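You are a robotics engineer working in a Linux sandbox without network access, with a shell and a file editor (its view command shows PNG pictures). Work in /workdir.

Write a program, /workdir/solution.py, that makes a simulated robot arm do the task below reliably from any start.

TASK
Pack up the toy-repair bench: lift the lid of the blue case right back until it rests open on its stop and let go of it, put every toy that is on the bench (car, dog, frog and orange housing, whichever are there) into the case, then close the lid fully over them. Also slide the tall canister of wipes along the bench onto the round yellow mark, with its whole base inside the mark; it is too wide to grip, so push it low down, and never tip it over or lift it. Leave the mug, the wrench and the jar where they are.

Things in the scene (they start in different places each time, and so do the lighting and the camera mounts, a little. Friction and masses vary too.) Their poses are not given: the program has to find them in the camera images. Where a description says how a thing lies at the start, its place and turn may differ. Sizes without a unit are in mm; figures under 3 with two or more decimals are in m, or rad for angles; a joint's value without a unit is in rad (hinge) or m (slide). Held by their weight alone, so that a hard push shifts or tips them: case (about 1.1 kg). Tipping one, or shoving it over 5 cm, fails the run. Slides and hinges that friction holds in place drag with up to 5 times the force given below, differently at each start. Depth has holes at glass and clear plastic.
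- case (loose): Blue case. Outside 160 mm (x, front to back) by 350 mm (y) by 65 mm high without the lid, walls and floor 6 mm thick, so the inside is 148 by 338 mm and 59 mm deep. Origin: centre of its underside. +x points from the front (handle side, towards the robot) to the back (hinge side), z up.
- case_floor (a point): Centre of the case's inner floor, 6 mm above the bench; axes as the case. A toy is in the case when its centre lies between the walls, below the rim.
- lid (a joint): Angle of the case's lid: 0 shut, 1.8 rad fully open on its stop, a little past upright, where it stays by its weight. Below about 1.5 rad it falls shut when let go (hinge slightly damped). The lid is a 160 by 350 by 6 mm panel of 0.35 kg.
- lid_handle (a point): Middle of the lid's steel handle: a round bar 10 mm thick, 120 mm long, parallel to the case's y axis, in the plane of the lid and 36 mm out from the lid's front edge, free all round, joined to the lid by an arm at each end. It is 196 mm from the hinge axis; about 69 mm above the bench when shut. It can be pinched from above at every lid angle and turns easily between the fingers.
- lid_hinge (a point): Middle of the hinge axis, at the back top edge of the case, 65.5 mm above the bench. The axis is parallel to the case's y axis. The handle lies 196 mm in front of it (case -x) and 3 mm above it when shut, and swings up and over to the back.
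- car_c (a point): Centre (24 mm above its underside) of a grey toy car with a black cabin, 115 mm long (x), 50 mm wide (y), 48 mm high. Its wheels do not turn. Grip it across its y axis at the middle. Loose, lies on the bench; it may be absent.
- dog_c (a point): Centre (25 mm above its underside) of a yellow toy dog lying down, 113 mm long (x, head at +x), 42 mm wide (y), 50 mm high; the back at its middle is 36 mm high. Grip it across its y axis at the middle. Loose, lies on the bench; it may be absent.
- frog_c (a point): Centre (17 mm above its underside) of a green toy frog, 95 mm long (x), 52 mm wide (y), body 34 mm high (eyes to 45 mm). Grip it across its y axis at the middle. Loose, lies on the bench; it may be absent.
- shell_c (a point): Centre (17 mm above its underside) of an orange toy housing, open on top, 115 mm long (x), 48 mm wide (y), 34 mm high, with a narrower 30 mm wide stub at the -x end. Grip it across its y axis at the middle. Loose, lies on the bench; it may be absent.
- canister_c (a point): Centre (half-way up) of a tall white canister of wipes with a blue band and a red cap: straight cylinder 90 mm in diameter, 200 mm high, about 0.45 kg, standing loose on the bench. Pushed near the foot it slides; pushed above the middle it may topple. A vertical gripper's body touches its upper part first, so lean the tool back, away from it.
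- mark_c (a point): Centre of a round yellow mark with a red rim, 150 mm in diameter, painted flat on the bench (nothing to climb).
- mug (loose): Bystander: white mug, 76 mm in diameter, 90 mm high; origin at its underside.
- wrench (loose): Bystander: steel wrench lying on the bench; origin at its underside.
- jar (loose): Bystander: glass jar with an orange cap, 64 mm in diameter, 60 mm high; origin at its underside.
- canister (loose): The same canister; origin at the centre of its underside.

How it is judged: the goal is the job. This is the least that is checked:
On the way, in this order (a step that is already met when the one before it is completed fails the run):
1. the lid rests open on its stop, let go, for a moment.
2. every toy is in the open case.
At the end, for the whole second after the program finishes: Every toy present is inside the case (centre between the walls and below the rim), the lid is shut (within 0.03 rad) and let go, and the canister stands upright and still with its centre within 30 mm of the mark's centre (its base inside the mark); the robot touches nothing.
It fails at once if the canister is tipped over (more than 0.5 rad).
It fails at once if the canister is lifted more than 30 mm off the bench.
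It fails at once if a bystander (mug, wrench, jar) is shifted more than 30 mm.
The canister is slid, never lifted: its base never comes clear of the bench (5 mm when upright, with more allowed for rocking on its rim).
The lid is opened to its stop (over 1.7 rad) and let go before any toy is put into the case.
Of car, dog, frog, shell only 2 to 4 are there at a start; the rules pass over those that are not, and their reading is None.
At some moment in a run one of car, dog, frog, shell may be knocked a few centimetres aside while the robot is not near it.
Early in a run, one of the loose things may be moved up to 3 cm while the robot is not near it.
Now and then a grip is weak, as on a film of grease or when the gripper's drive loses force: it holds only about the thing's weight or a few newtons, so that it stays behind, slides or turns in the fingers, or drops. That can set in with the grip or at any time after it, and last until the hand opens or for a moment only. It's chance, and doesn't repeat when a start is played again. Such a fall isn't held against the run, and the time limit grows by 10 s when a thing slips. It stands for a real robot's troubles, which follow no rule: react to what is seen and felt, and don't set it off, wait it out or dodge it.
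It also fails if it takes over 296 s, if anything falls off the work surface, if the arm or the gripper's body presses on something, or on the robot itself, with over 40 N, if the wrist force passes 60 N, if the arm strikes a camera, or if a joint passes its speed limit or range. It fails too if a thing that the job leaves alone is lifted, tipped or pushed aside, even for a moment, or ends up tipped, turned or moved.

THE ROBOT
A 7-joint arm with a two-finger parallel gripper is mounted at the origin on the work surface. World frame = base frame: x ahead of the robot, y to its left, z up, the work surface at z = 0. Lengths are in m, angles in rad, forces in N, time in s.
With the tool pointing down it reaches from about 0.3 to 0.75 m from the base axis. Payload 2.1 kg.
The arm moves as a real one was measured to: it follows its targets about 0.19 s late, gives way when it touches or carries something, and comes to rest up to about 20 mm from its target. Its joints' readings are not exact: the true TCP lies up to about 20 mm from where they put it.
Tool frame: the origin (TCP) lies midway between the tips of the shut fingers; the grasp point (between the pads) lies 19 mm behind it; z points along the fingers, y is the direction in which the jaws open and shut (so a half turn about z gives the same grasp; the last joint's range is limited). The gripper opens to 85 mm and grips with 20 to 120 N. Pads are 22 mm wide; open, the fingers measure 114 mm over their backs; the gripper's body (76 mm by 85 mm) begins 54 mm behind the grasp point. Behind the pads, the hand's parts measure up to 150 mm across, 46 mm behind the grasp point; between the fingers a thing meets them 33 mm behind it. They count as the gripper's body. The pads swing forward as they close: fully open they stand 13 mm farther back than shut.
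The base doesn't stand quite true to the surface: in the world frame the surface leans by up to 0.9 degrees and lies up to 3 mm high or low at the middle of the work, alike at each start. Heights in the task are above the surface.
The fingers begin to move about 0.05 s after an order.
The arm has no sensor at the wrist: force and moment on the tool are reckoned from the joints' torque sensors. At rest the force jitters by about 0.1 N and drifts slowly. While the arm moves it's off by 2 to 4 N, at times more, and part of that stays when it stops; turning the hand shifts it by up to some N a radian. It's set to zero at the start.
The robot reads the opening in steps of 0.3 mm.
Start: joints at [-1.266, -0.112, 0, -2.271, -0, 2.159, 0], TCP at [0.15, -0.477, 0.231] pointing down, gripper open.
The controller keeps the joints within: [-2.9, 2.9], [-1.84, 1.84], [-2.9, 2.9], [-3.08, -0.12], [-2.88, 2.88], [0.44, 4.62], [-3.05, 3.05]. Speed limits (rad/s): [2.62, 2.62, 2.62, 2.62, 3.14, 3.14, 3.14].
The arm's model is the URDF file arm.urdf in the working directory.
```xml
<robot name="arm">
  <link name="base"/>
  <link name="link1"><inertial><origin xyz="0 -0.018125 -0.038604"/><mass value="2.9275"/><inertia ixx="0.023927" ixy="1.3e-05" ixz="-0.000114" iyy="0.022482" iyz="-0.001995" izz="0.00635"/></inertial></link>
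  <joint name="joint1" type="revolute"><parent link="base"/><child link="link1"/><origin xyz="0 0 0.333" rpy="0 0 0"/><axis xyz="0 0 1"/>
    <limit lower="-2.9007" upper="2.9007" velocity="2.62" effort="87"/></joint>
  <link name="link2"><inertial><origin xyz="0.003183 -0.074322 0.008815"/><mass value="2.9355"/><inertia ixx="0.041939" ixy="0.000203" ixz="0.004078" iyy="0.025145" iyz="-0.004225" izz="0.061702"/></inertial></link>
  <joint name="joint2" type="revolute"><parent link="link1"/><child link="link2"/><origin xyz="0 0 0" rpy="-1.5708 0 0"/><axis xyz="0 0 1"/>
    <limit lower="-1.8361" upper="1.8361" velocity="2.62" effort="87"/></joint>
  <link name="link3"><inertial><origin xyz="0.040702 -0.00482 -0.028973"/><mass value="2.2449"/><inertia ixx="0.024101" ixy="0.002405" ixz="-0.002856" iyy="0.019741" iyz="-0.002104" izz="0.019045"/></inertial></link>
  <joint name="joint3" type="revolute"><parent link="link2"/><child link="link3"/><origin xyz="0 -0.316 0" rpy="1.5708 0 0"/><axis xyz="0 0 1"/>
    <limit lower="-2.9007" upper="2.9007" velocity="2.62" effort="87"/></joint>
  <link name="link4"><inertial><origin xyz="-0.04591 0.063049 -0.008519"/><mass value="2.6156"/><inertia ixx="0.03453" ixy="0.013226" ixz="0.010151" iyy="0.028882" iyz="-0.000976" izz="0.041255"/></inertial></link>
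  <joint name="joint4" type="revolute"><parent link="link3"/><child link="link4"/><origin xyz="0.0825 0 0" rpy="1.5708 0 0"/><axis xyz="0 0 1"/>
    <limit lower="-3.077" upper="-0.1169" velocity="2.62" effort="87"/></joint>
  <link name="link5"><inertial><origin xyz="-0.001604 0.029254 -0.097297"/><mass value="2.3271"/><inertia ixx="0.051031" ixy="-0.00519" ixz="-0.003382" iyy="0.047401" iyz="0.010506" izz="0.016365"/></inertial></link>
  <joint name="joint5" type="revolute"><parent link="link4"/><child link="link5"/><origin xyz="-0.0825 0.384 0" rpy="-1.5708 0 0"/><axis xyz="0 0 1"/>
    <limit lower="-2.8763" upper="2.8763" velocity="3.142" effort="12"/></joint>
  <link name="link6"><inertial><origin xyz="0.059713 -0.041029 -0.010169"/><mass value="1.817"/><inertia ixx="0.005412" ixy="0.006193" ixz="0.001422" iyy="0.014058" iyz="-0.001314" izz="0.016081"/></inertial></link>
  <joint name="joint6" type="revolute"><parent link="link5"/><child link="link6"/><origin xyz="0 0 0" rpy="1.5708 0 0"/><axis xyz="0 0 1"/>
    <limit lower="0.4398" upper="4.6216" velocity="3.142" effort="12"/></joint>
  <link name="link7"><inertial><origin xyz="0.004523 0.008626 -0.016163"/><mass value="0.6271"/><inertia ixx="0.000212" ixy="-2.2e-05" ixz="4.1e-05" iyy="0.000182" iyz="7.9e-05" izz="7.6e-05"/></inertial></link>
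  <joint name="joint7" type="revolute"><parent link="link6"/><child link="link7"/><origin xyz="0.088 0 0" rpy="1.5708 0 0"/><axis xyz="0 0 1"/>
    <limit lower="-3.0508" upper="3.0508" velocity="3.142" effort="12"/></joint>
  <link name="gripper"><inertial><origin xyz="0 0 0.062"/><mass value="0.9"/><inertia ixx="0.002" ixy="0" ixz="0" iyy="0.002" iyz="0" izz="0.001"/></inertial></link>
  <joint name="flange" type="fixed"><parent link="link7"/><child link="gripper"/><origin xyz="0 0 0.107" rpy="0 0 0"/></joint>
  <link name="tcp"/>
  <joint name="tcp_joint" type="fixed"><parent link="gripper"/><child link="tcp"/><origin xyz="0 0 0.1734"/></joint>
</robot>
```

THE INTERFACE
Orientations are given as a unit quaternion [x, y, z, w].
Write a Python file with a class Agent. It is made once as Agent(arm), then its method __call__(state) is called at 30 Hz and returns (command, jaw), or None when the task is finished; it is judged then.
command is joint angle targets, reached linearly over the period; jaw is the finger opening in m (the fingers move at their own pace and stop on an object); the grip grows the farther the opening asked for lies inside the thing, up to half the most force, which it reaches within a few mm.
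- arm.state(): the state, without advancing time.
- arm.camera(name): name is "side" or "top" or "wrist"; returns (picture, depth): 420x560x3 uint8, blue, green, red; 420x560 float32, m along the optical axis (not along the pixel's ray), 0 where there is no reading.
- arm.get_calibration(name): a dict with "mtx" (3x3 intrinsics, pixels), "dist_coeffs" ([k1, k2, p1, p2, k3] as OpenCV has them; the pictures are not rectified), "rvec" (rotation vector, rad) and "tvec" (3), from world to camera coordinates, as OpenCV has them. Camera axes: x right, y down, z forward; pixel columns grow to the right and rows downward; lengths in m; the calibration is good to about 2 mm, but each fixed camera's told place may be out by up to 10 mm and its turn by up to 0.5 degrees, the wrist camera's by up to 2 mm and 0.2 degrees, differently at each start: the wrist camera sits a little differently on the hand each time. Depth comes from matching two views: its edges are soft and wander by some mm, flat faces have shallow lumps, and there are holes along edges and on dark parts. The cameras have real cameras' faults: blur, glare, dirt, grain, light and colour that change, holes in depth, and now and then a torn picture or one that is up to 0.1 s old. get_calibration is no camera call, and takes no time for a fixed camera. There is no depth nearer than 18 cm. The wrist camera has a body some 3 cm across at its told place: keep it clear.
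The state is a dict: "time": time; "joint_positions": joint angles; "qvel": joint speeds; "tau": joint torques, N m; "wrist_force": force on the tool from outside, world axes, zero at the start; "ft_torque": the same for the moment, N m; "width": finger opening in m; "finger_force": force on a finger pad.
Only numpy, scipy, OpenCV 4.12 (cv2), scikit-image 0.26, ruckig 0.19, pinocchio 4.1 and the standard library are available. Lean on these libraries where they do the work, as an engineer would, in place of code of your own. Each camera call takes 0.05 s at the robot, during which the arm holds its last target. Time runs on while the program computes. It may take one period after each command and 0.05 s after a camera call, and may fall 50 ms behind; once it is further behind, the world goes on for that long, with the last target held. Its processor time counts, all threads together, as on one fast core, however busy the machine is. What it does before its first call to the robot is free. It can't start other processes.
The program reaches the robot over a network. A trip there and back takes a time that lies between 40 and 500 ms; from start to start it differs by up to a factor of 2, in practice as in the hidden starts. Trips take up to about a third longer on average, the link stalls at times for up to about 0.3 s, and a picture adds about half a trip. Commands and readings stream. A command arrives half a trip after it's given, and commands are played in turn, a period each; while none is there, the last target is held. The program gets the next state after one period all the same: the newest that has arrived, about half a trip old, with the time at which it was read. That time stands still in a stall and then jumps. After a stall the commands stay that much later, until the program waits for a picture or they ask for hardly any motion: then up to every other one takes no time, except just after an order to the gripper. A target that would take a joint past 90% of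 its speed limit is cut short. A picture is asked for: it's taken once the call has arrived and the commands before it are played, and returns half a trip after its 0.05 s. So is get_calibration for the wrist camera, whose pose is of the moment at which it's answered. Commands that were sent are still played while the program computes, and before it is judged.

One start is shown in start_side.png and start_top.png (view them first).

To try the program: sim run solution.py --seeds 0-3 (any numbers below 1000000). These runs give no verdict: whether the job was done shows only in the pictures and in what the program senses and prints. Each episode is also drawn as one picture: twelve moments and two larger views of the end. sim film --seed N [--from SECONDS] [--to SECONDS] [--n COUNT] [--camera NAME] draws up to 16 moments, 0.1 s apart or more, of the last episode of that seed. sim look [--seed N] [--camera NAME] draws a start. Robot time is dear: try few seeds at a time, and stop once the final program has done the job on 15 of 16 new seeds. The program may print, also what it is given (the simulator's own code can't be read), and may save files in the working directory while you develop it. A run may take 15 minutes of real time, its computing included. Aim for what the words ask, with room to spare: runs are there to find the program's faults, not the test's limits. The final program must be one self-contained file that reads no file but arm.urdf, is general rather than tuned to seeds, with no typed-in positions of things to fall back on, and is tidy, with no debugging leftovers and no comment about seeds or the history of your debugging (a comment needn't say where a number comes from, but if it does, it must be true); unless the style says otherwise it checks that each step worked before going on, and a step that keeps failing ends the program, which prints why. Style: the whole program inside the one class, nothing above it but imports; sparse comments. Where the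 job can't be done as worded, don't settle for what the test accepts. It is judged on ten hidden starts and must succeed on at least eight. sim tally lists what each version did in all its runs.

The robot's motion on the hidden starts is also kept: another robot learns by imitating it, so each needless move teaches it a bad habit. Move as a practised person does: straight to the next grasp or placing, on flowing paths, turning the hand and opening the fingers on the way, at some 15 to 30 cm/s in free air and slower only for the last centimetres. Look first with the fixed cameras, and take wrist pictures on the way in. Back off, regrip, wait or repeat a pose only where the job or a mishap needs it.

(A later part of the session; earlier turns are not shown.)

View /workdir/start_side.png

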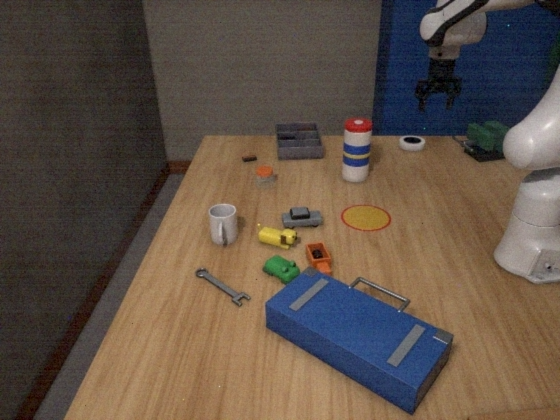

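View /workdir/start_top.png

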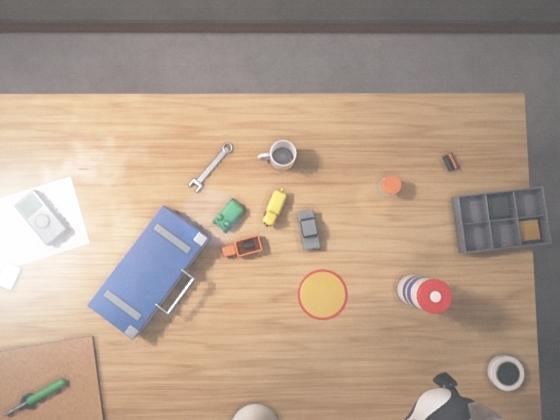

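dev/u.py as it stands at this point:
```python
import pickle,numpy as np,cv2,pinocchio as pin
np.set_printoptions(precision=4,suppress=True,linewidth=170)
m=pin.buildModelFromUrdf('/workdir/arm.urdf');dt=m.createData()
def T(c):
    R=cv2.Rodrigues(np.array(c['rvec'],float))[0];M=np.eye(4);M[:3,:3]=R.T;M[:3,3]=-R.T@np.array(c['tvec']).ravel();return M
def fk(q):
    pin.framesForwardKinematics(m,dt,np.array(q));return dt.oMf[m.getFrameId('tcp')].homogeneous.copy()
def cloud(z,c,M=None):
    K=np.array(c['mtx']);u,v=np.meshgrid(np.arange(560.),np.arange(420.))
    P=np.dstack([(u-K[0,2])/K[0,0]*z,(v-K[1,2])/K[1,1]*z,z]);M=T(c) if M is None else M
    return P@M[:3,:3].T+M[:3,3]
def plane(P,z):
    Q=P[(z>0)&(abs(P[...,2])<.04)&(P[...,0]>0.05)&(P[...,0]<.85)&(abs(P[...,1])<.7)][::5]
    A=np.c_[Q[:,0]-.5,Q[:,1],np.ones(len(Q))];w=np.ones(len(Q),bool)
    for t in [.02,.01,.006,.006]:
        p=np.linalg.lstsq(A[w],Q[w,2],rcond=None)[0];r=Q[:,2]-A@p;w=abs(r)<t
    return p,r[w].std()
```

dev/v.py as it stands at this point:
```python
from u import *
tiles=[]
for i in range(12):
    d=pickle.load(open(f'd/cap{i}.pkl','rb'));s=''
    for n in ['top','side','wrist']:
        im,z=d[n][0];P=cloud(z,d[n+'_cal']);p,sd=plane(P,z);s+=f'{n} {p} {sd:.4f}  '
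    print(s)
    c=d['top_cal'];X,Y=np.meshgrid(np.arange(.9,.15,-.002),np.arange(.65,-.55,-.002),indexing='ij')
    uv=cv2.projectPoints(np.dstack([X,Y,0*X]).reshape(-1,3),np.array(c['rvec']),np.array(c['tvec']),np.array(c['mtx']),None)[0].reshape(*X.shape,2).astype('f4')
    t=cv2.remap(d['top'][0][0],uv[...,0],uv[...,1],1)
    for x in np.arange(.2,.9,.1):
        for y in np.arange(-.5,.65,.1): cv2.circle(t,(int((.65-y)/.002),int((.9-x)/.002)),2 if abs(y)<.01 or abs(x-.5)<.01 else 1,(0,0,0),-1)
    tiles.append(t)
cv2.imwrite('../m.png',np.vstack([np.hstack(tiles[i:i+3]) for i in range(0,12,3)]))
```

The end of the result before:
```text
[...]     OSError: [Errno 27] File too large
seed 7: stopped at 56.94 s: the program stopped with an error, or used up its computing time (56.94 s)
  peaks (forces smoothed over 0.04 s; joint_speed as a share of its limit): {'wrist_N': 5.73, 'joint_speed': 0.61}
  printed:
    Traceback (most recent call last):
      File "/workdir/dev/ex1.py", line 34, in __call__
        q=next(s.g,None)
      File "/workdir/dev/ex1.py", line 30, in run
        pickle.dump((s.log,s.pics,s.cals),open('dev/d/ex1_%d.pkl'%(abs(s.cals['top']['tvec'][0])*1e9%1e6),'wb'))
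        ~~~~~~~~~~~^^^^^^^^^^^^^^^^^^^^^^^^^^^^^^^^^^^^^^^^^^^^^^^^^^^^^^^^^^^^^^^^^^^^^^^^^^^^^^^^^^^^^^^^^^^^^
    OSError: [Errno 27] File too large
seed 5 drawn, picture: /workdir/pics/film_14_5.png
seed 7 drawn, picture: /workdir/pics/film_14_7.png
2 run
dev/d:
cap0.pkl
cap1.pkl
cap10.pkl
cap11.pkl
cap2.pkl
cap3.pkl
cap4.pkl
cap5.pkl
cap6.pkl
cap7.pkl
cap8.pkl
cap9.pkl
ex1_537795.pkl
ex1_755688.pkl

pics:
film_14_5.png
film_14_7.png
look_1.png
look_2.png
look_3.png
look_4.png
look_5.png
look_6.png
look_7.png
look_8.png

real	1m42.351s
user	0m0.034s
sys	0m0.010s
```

```bash
cd /workdir/dev; ls -l d/ex1*; cat > sal.py <<'E'
import pickle,io
for k,s in [(755688,5),(537795,7)]:
    u=pickle._Unpickler(io.BytesIO(open(f'd/ex1_{k}.pkl','rb').read()))
    try:u.load()
    except Exception as e: print(repr(e))
    st=u.metastack+[u.stack]
    log=st[0][0];pics=[p for p in st[1] if isinstance(p,dict)]
    print(len(log),len(pics))
    pickle.dump((log,pics),open(f'd/e{s}.pkl','wb'))
E
python3 sal.py; rm d/ex1_*
```

View /workdir/pics/film_14_5.png

```text
-rw-r--r-- 1 agent agent 67108864 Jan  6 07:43 d/ex1_537795.pkl
-rw-r--r-- 1 agent agent 67108864 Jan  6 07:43 d/ex1_755688.pkl
EOFError()
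1407 14
EOFError()
1407 14
```

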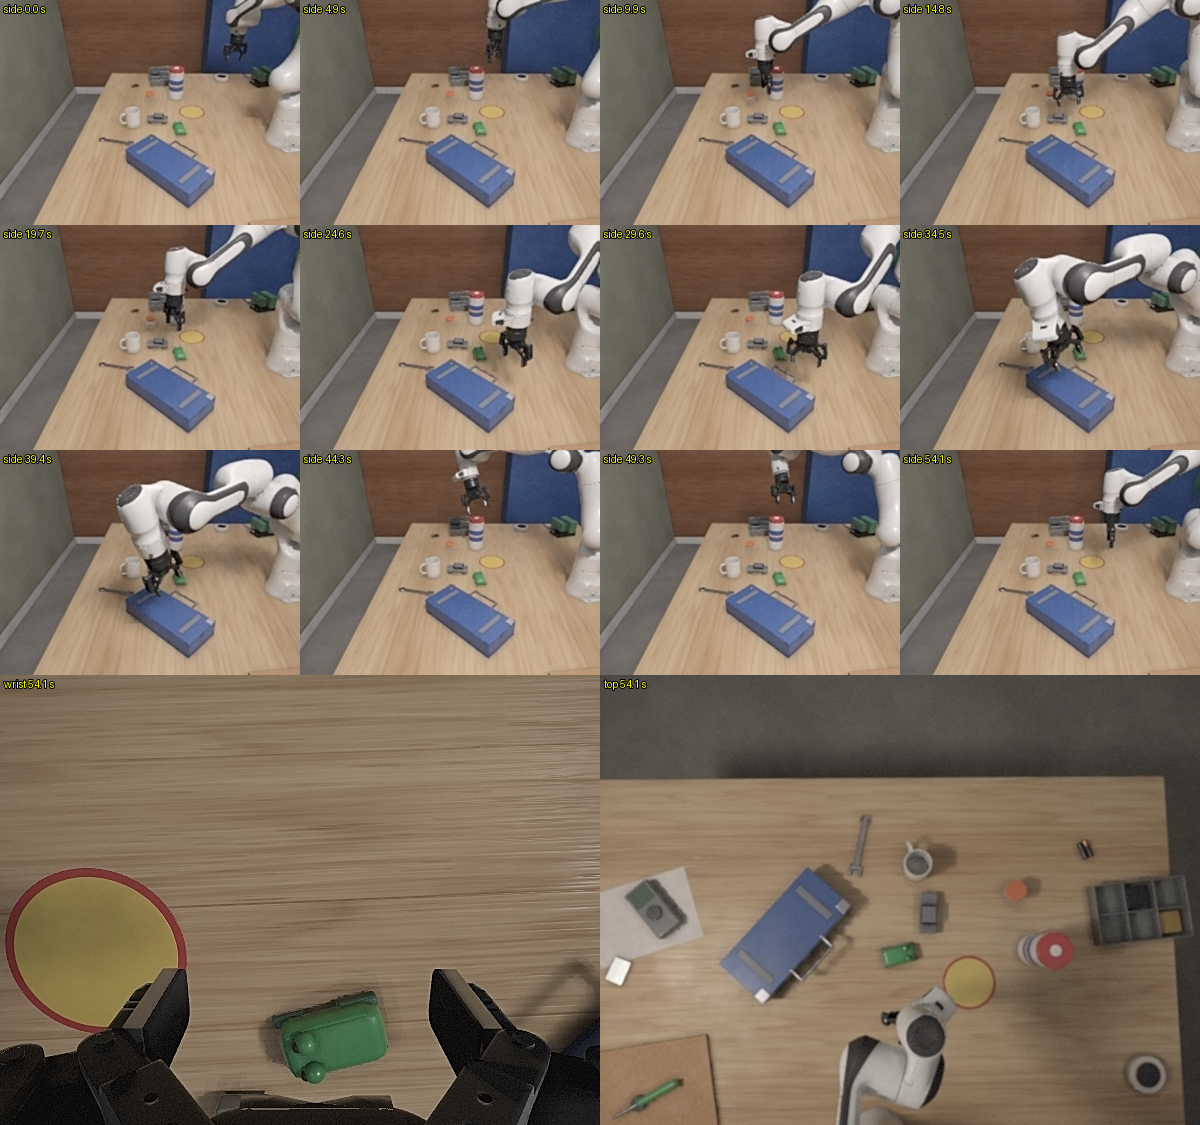

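```bash
cd /workdir/dev; cat >> u.py <<'E'
def plot(series,fn='/workdir/m.png',W=1600,H=170):
    ims=[]
    for name,t,ys in series:
        im=np.full((H,W,3),255,'u1');ys=np.array(ys,float).reshape(len(t),-1);t=np.array(t);lo,hi=np.nanmin(ys),np.nanmax(ys)+1e-9
        X=(t-t[0])/(t[-1]-t[0])*(W-1)
        for s in range(int(np.ceil(t[0])),int(t[-1])+1):
            x=int((s-t[0])/(t[-1]-t[0])*(W-1));cv2.line(im,(x,0),(x,H),(230,230,230))
            if s%2==0:cv2.putText(im,str(s),(x,H-3),0,.35,(90,90,90))
        y0=int((hi-0)/(hi-lo)*(H-10)+5);cv2.line(im,(0,y0),(W,y0),(180,180,180))
        for k in range(ys.shape[1]):
            cv2.polylines(im,[np.c_[X,(hi-ys[:,k])/(hi-lo)*(H-10)+5].astype('i4')],False,[(0,0,220),(0,160,0),(220,0,0),(0,0,0)][k%4])
        cv2.putText(im,f'{name} [{lo:.4f},{hi:.4f}]',(5,14),0,.5,(0,0,0));cv2.line(im,(0,H-1),(W,H-1),(0,0,0));ims.append(im)
    cv2.imwrite(fn,np.vstack(ims))
E
cat > v.py <<'E'
from u import *
for s in (5,7):
    log,pics=pickle.load(open(f'd/e{s}.pkl','rb'))
    for p in pics:
        q=p['st']['joint_positions'];H=fk(q);P=cloud(p['wrist'][1],p['cal']);pl,sd=plane(P,p['wrist'][1])
        print((q-p['q'])*1000//1,((H-fk(p['q']))[:3,3]*1000).round(1),p['st']['wrist_force'].round(1),pl[:2],round(pl@[H[0,3]-.5,H[1,3],1],4),round(sd,4),(np.linalg.inv(H)@T(p['cal']))[:3,3])
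t=np.array([l[0]['time'] for l in log]);q=np.array([l[0]['joint_positions'] for l in log]);c=np.array([l[1] for l in log]);F=np.array([l[0]['wrist_force'] for l in log])
n=700;k=np.arange(n)/30
plot([(f'j{j}',k,np.c_[(q[8:n+8,j]-c[:n,j]),np.gradient(c[:n,j])*3]) for j in range(7)]+[('F',k,F[:n])])
E
python3 v.py
```

View /workdir/m.png

```text
[ -2.   8.   0. -14.   0.  33.  12.] [ 1.9 -4.3 -7.1] [-0.2 -1.6 -0.1] [-0.0089 -0.0328] 0.0053 0.001 [-0.0747  0.0023 -0.143 ]
[ -1. -14.   3. -30.   0.  33.  17.] [ 0.1  1.5 -4.8] [ 0.4 -2.5  0.4] [ 0.0097 -0.032 ] 0.0059 0.001 [-0.0747  0.0023 -0.143 ]
[ -4. -10.   3. -29.   0.  29.  16.] [-1.   0.5 -5.6] [-0.9 -4.  -0.7] [ 0.0169 -0.0317] 0.0065 0.001 [-0.0747  0.0023 -0.143 ]
[ -5.  13.   3.  17.   0. -24. -21.] [-0.6 -0.4 -2.1] [-0.5 -1.8  0.1] [ 0.0257 -0.0199] 0.0075 0.0008 [-0.0747  0.0023 -0.143 ]
[ -5.  13.   3.  17.   0. -23. -21.] [-0.5 -0.4 -2.1] [ 1.3 -1.2 -0.8] [ 0.0258 -0.019 ] 0.0074 0.0008 [-0.0747  0.0023 -0.143 ]
[ -6.  27.   3.  24.   0. -27.  14.] [-0.2 -1.  -3.5] [ 0.6 -4.7 -1.3] [ 0.0278 -0.0131] 0.007 0.0007 [-0.0747  0.0023 -0.143 ]
[ -6.  -7.   3. -27.  -1.  36. -22.] [ 0.2 -1.3 -5. ] [-0.4 -3.6  0.6] [ 0.0284 -0.0217] 0.0085 0.0009 [-0.0747  0.0023 -0.143 ]
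[ -4.  22.   8.  21.   0. -24.  19.] [-0.6  2.  -2.5] [-0.6 -4.   0.7] [0.0337 0.0037] 0.0087 0.0008 [-0.0747  0.0023 -0.143 ]
[ -8. -11.   5. -18.  -1.  -1. -22.] [-5.2 -4.6 -2.5] [ 0.4 -0.3 -0. ] [0.0336 0.0041] 0.0091 0.0008 [-0.0747  0.0023 -0.143 ]
[ -6. -10.   5. -17.  -1.  -1.  16.] [-5.6 -3.4 -2.5] [ 3.1 -3.9 -0.2] [0.0357 0.0039] 0.0092 0.0008 [-0.0747  0.0023 -0.143 ]
[ -8. -15.   5. -39.  14.  30. -20.] [-0.3  2.  -5.4] [ 4.3 -3.  -0.1] [ 0.0423 -0.0041] 0.0086 0.0009 [-0.0747  0.0023 -0.143 ]
[ -6.   0.   5. -13.   6.  13. -16.] [ 0.5  1.2 -5. ] [ 0.3 -0.6 -0.6] [ 0.0405 -0.0028] 0.0084 0.0009 [-0.0747  0.0023 -0.143 ]
[  9.  28.  -7.  30. -17. -25.  17.] [ 3.  -2.7 -1.5] [ 1.2 -2.2  1.1] [ 0.0318 -0.0144] 0.0051 0.0009 [-0.0747  0.0023 -0.143 ]
Traceback (most recent call last):
  File "/workdir/dev/v.py", line 5, in <module>
    q=p['st']['joint_positions'];H=fk(q);P=cloud(p['wrist'][1],p['cal']);pl,sd=plane(P,p['wrist'][1])
      ~^^^^^^
KeyError: 'st'
```

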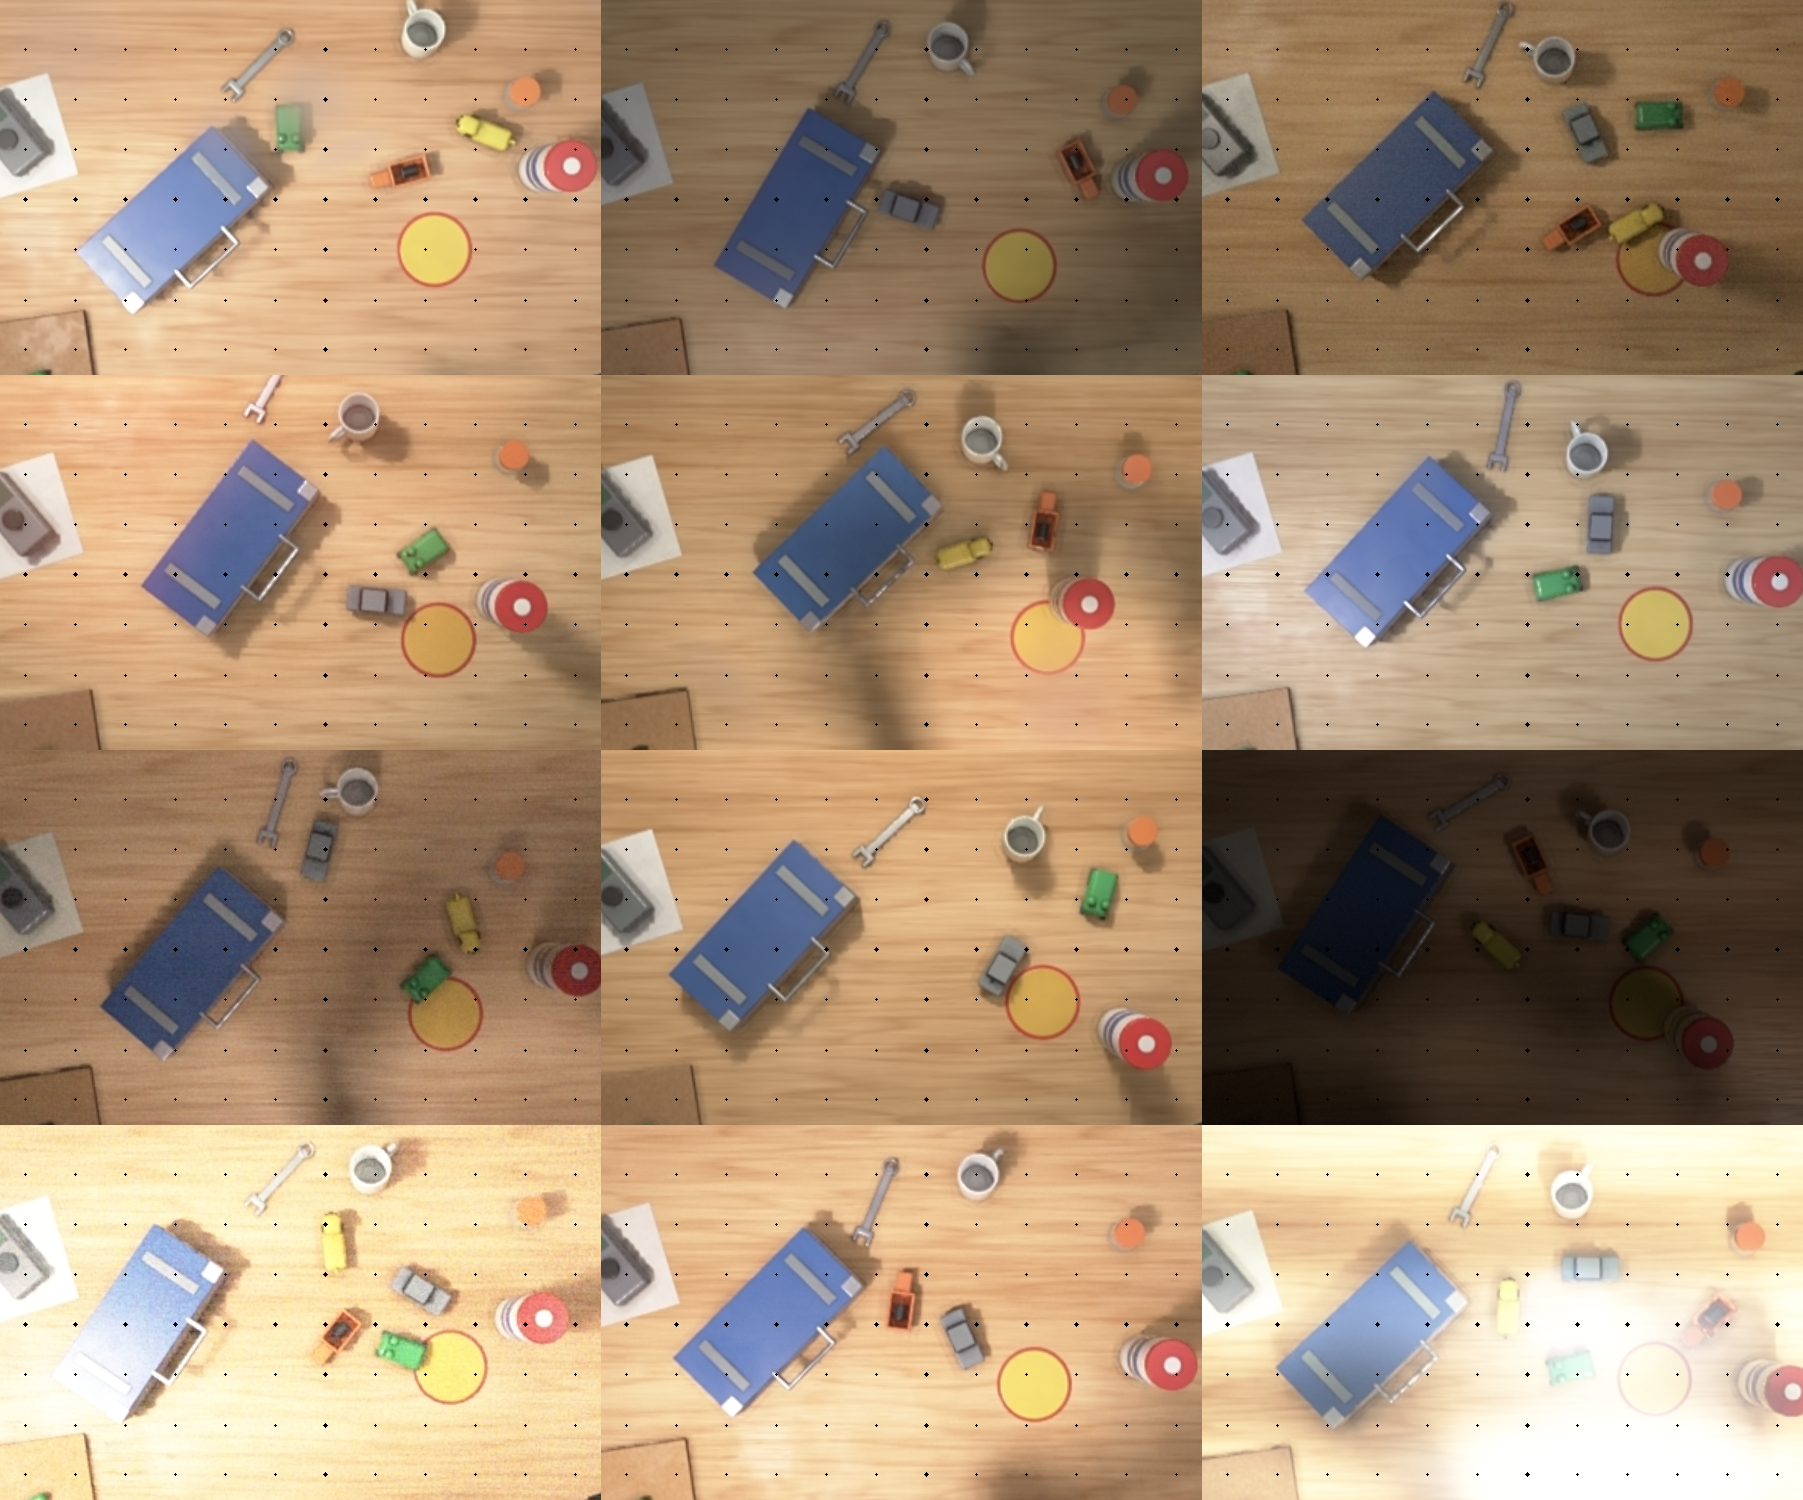

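```bash
cd /workdir/dev; sed -i 's/for p in pics:/for p in pics[:13]:/' v.py; python3 v.py | tail -13
cat > cal.py <<'E'
from u import *
from scipy.optimize import least_squares
from scipy.spatial.transform import Rotation as Ro
sift=cv2.SIFT_create(contrastThreshold=.01)
for s in (5,7):
    log,pics=pickle.load(open(f'd/e{s}.pkl','rb'));pics=pics[:13]
    F=[]
    for p in pics:
        im,z=p['wrist'];q=p['st']['joint_positions'];X=np.linalg.inv(fk(q))@T(p['cal'])
        Pc=cloud(z,p['cal'],np.eye(4));Pw=cloud(z,p['cal']);pl,_=plane(Pw,z)
        h=Pw[...,2]-(pl[0]*(Pw[...,0]-.5)+pl[1]*Pw[...,1]+pl[2]);tb=(abs(h)<.003)&(z>0)
        ok=cv2.erode((cv2.medianBlur(z,5)>0).astype('u1'),np.ones((7,7)))&(z>0)
        k,d=sift.detectAndCompute(cv2.cvtColor(im,6),ok.astype('u1'))
        uv=np.array([a.pt for a in k]).round().astype(int)
        F.append(dict(q=q,d=d,pc=Pc[uv[:,1],uv[:,0]],pw=Pw[uv[:,1],uv[:,0]],tb=Pc[tb][::800]))
    M=[]
    for i in range(13):
        for j in range(i):
            mm=[a for a,b in cv2.BFMatcher().knnMatch(F[i]['d'],F[j]['d'],k=2) if a.distance<.75*b.distance]
            a=np.array([x.queryIdx for x in mm],int);b=np.array([x.trainIdx for x in mm],int)
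            dd=F[i]['pw'][a]-F[j]['pw'][b];g=np.linalg.norm(dd,axis=1)<.03
            if g.sum()>5:
                g&=np.linalg.norm(dd-np.median(dd[g],0),axis=1)<.008
                M.append((i,j,a[g][:40],b[g][:40]))
    print(len(M),sum(len(x[2]) for x in M))
    def res(x,split=False):
        D=np.eye(4);D[:3,:3]=Ro.from_rotvec(x[7:10]).as_matrix();D[:3,3]=x[10:13]
        C=[fk(f['q']+x[:7])@X@D for f in F];tr=lambda C,P:P@C[:3,:3].T+C[:3,3]
        r1=np.concatenate([(tr(C[i],F[i]['pc'][a])-tr(C[j],F[j]['pc'][b])).ravel() for i,j,a,b in M])
        r2=np.concatenate([(tr(c,f['tb'])-[.5,0,x[15]])@[-x[13],-x[14],1] for c,f in zip(C,F)])
        if split:return 1.48*np.median(abs(r1)),r2.std()
        return np.r_[r1,r2,x[:7]*.1,x[7:10]*1,x[10:13]*2]
    o=least_squares(res,np.zeros(16),loss='soft_l1',f_scale=.001)
    print(res(np.zeros(16),True),res(o.x,True));print(o.x)
    for f in F[::2]:print(((fk(f['q']+o.x[:7])-fk(f['q']))[:3,3]*1000).round(1),end=' ')
    print()
E
python3 cal.py
```

View /workdir/m.png

```text
[ -2.   8.   0. -14.   0.  33.  12.] [ 1.9 -4.3 -7.1] [-1.1  0.5 -0.6] [-0.0075 -0.0342] 0.0076 0.001 [-0.0747  0.0023 -0.143 ]
[ -2. -14.   3. -31.  -1.  33.  17.] [ 0.   1.3 -4.8] [-1.2  0.5  1.4] [ 0.0113 -0.0329] 0.0082 0.001 [-0.0747  0.0023 -0.143 ]
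[ -4. -10.   3. -29.  -1.  29.  16.] [-1.   0.5 -5.6] [-3.1 -1.1 -0.9] [ 0.018  -0.0302] 0.0089 0.001 [-0.0747  0.0023 -0.143 ]
[ -5.  13.   3.  17.   0. -24. -21.] [-0.6 -0.4 -2.1] [-0.5  0.5 -0.1] [ 0.0273 -0.0196] 0.0094 0.0008 [-0.0747  0.0023 -0.143 ]
[ -5.  13.   3.  17.  -1. -23. -21.] [-0.5 -0.4 -2.1] [-0.8 -1.9 -0.2] [ 0.0264 -0.0211] 0.0094 0.0007 [-0.0747  0.0023 -0.143 ]
[ -6.  27.   3.  24.   0. -27.  14.] [-0.2 -1.  -3.5] [-3.5 -1.5  0.3] [ 0.0284 -0.0107] 0.0089 0.0007 [-0.0747  0.0023 -0.143 ]
[ -6.  -7.   3. -27.   0.  36. -22.] [ 0.2 -1.2 -5. ] [-1.5  1.3 -0.6] [ 0.0311 -0.0211] 0.0105 0.0009 [-0.0747  0.0023 -0.143 ]
[ -4.  22.   8.  21.   0. -24.  19.] [-0.6  2.  -2.5] [-2.9 -0.   1.3] [0.035  0.0054] 0.0106 0.0008 [-0.0747  0.0023 -0.143 ]
[ -8. -11.   5. -18.   0.  -1. -22.] [-5.2 -4.5 -2.5] [-0.5 -0.8  0.7] [0.0355 0.0031] 0.0111 0.0007 [-0.0747  0.0023 -0.143 ]
[ -6. -10.   5. -17.  -1.  -1.  16.] [-5.6 -3.4 -2.5] [-3.1 -1.3  0.6] [0.0341 0.0061] 0.0113 0.0008 [-0.0747  0.0023 -0.143 ]
[ -8. -15.   5. -39.  13.  30. -20.] [-0.3  2.  -5.4] [-2.5 -2.3  0.4] [ 0.0402 -0.0012] 0.0104 0.0009 [-0.0747  0.0023 -0.143 ]
[ -7.   0.   5. -13.   6.  13. -16.] [ 0.6  1.2 -5. ] [-0.1  1.2 -0.6] [ 0.0416 -0.0031] 0.0109 0.0009 [-0.0747  0.0023 -0.143 ]
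[  9.  28.  -7.  29. -17. -25.  17.] [ 2.9 -2.7 -1.5] [-2.4  1.3 -1.8] [ 0.034 -0.013] 0.0069 0.0009 [-0.0747  0.0023 -0.143 ]
25 317
(np.float64(0.004544908429094136), np.float64(0.004733151423284134)) (np.float64(0.001200735956792962), np.float64(0.0008532777029584031))
[ 0.0011  0.0078  0.0078  0.0024  0.0294 -0.0253  0.0048 -0.0014  0.0005  0.0003 -0.0011 -0.     -0.0015 -0.0023  0.0065  0.0042]
[ 5.7 11.2 -4.7] [-2.2 13.5 -5.5] [-6.5 10.4 -5.2] [-7.2 11.6 -6. ] [-10.7   3.8  -4.7] [-13.4   7.2  -3.6] [-9.1 10.8 -2. ] 
34 668
(np.float64(0.0047806762787959995), np.float64(0.004895344769797743)) (np.float64(0.0012157293095607002), np.float64(0.0008521475603591869))
[ 0.0013  0.007   0.0058 -0.0018  0.0293 -0.0217  0.007   0.0014  0.0004  0.0002 -0.0001 -0.0012 -0.0005 -0.0022  0.0065  0.0036]
[ 4.8 11.1 -6. ] [-2.9 12.6 -6.7] [-7.4  9.4 -6.2] [-7.8 10.4 -7.2] [-11.    2.7  -5.8] [-12.8   6.5  -4.7] [-9.3  9.9 -3.3]
```

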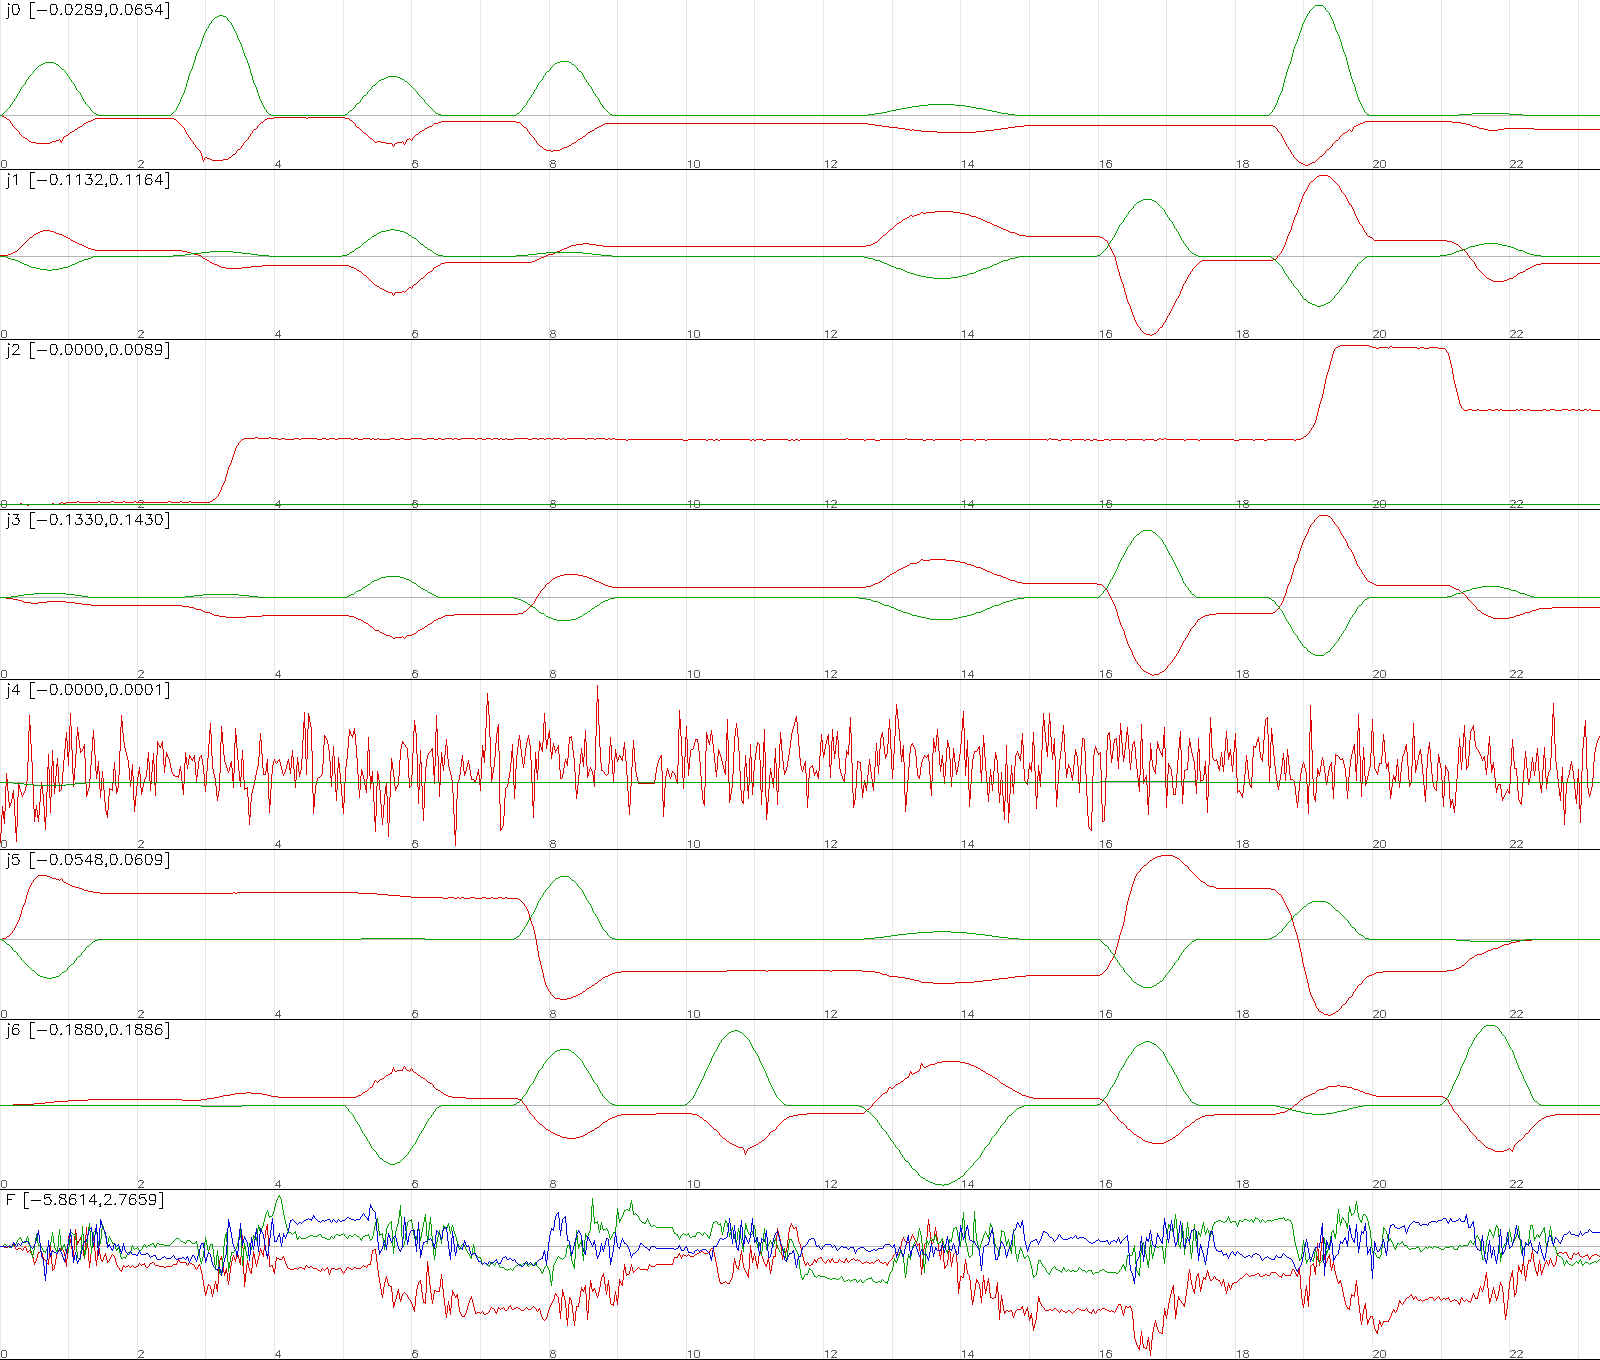

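```bash
cd /workdir/dev; cat > dyn.py <<'E'
from u import *
from scipy.optimize import least_squares
from scipy.signal import savgol_filter as sg
fid=m.getFrameId('tcp');D=[]
for s in (5,7):
    log,_=pickle.load(open(f'd/e{s}.pkl','rb'))
    t=np.array([l[0]['time'] for l in log]);q=np.array([l[0]['joint_positions'] for l in log]);v=np.array([l[0]['qvel'] for l in log]);c=np.array([l[1] for l in log]);tau=np.array([l[0]['tau'] for l in log])
    print(np.diff(t)[:100].round(3))
    a=sg(v,7,2,deriv=1,delta=1/30,axis=0)
    J=np.array([pin.computeFrameJacobian(m,dt,x,fid,pin.LOCAL_WORLD_ALIGNED).copy() for x in q]);Ma=np.array([pin.crba(m,dt,x)@y for x,y in zip(q,a)])
    G=np.array([pin.rnea(m,dt,x,y,0*y).copy()-pin.computeGeneralizedGravity(m,dt,x) for x,y in zip(q,v)])
    good=np.convolve(abs(np.gradient(t)-1/30)>.012,np.ones(7),'same')==0
    D.append((q,v,c,J,Ma+G,a,good))
def K(J,x,r,kq):
    Jf=J
    return np.einsum('nij,i,nik->njk',J,[x]*3+[r]*3,J)+np.diag(kq)
def res(x,rep=False):
    out=[]
    for (q,v,c,J,Ma,a,good),d in zip(D,x[:2]):
        k=np.arange(len(q));cd=np.array([np.interp(k-d,k,c[:,j]) for j in range(7)]).T
        J=J.copy();z=np.array([fk(y)[:3,2] for y in q]) if 'Z' not in cache or len(cache['Z'])<2 else cache['Z'][len(out)]
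        cache.setdefault('Z',[]); 
        if len(cache['Z'])<2: cache['Z'].append(z)
        J[:,:3]+=np.cross(J[:,3:].transpose(0,2,1),-x[41]*z[:,None]).transpose(0,2,1)
        Kp=K(J,x[2],x[3],x[4:11]);Kd=K(J,x[11],x[12],x[13:20])
        r=np.einsum('njk,nk->nj',Kp,cd-q)-np.einsum('njk,nk->nj',Kd,v)-Ma-x[20:27]*np.sign(v)-x[27:34]*a+x[42]*J[:,2]+x[34:41]
        out.append(r*((abs(v)>.03)&good[:,None]))
    r=np.vstack(out)
    if rep: print([r[:,j][r[:,j]!=0].std().round(2) for j in range(7)])
    return np.r_[r.ravel(),(x[2]-750)*1,(x[4:11]-x0[4:11])*.3,(x[3]-15)*.3,x[34:41]*3,x[27:34]*2]
cache={}
x0=np.r_[3,4,750,15,40,30,50,25,35,25,10,37,2,4,6,5,5,3,2,1,[.5]*7,[.1]*7,[0]*7,0,0]
o=least_squares(res,x0,loss='soft_l1',f_scale=.2,x_scale=abs(x0)+.1);x=o.x;res(x,True)
for n,a in dict(d=x[:2],kx=x[2:4],kq=x[4:11],dx=x[11:13],dq=x[13:20],fc=x[20:27],arm=x[27:34],b=x[34:41],off=x[41:]).items():print(n,a)
E
python3 dyn.py
```

```text
[0.008 0.033 0.033 0.033 0.033 0.033 0.033 0.033 0.033 0.033 0.033 0.033 0.033 0.033 0.033 0.033 0.033 0.033 0.033 0.033 0.033 0.033 0.033 0.033 0.033 0.033 0.033 0.033
 0.033 0.033 0.033 0.033 0.033 0.033 0.033 0.033 0.033 0.033 0.033 0.033 0.033 0.033 0.033 0.033 0.033 0.033 0.033 0.033 0.033 0.033 0.033 0.033 0.033 0.033 0.033 0.033
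 0.033 0.033 0.033 0.033 0.025 0.042 0.033 0.033 0.033 0.033 0.033 0.033 0.033 0.033 0.033 0.033 0.033 0.033 0.033 0.475 0.033 0.033 0.033 0.033 0.033 0.033 0.033 0.033
 0.033 0.033 0.033 0.033 0.033 0.033 0.033 0.033 0.033 0.033 0.033 0.033 0.033 0.033 0.    0.   ]
[0.    0.017 0.042 0.033 0.033 0.033 0.025 0.042 0.033 0.033 0.033 0.033 0.033 0.033 0.033 0.033 0.033 0.033 0.033 0.033 0.033 0.033 0.033 0.033 0.033 0.033 0.033 0.033
 0.033 0.033 0.033 0.033 0.033 0.033 0.025 0.042 0.033 0.033 0.033 0.033 0.033 0.033 0.033 0.033 0.033 0.033 0.033 0.033 0.033 0.033 0.033 0.033 0.033 0.033 0.033 0.033
 0.033 0.033 0.033 0.033 0.025 0.042 0.033 0.025 0.042 0.033 0.033 0.033 0.033 0.033 0.033 0.033 0.033 0.033 0.033 0.65  0.033 0.033 0.033 0.033 0.033 0.033 0.033 0.033
 0.033 0.025 0.042 0.033 0.033 0.033 0.033 0.033 0.033 0.033 0.033 0.033 0.025 0.042 0.033 0.033]
[np.float64(0.38), np.float64(0.83), np.float64(nan), np.float64(0.63), np.float64(0.08), np.float64(0.14), np.float64(0.04)]
d [5.6786 6.6305]
kx [174.9349  -3.4731]
kq [32.7108 25.4568 50.     -3.289  34.2388  7.2783  3.3732]
dx [11.1806 -0.4194]
dq [3.3504 3.7015 4.8922 0.7871 3.1232 0.1709 0.3893]
fc [0.4471 0.8548 0.4845 0.0428 0.4555 0.0463 0.0149]
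arm [-0.9242 -0.3449 -0.     -0.3822  0.0891  0.1014  0.0027]
b [ 0.1007 -0.6623  0.      0.8401 -0.0488  0.1887 -0.0056]
off [ 0.1993 -2.3392]
numpy/_core/_methods.py:222: RuntimeWarning: Degrees of freedom <= 0 for slice
  ret = _var(a, axis=axis, dtype=dtype, out=out, ddof=ddof,
numpy/_core/_methods.py:180: RuntimeWarning: invalid value encountered in divide
  arrmean = um.true_divide(arrmean, div, out=arrmean,
numpy/_core/_methods.py:214: RuntimeWarning: invalid value encountered in scalar divide
  ret = ret.dtype.type(ret / rcount)
```

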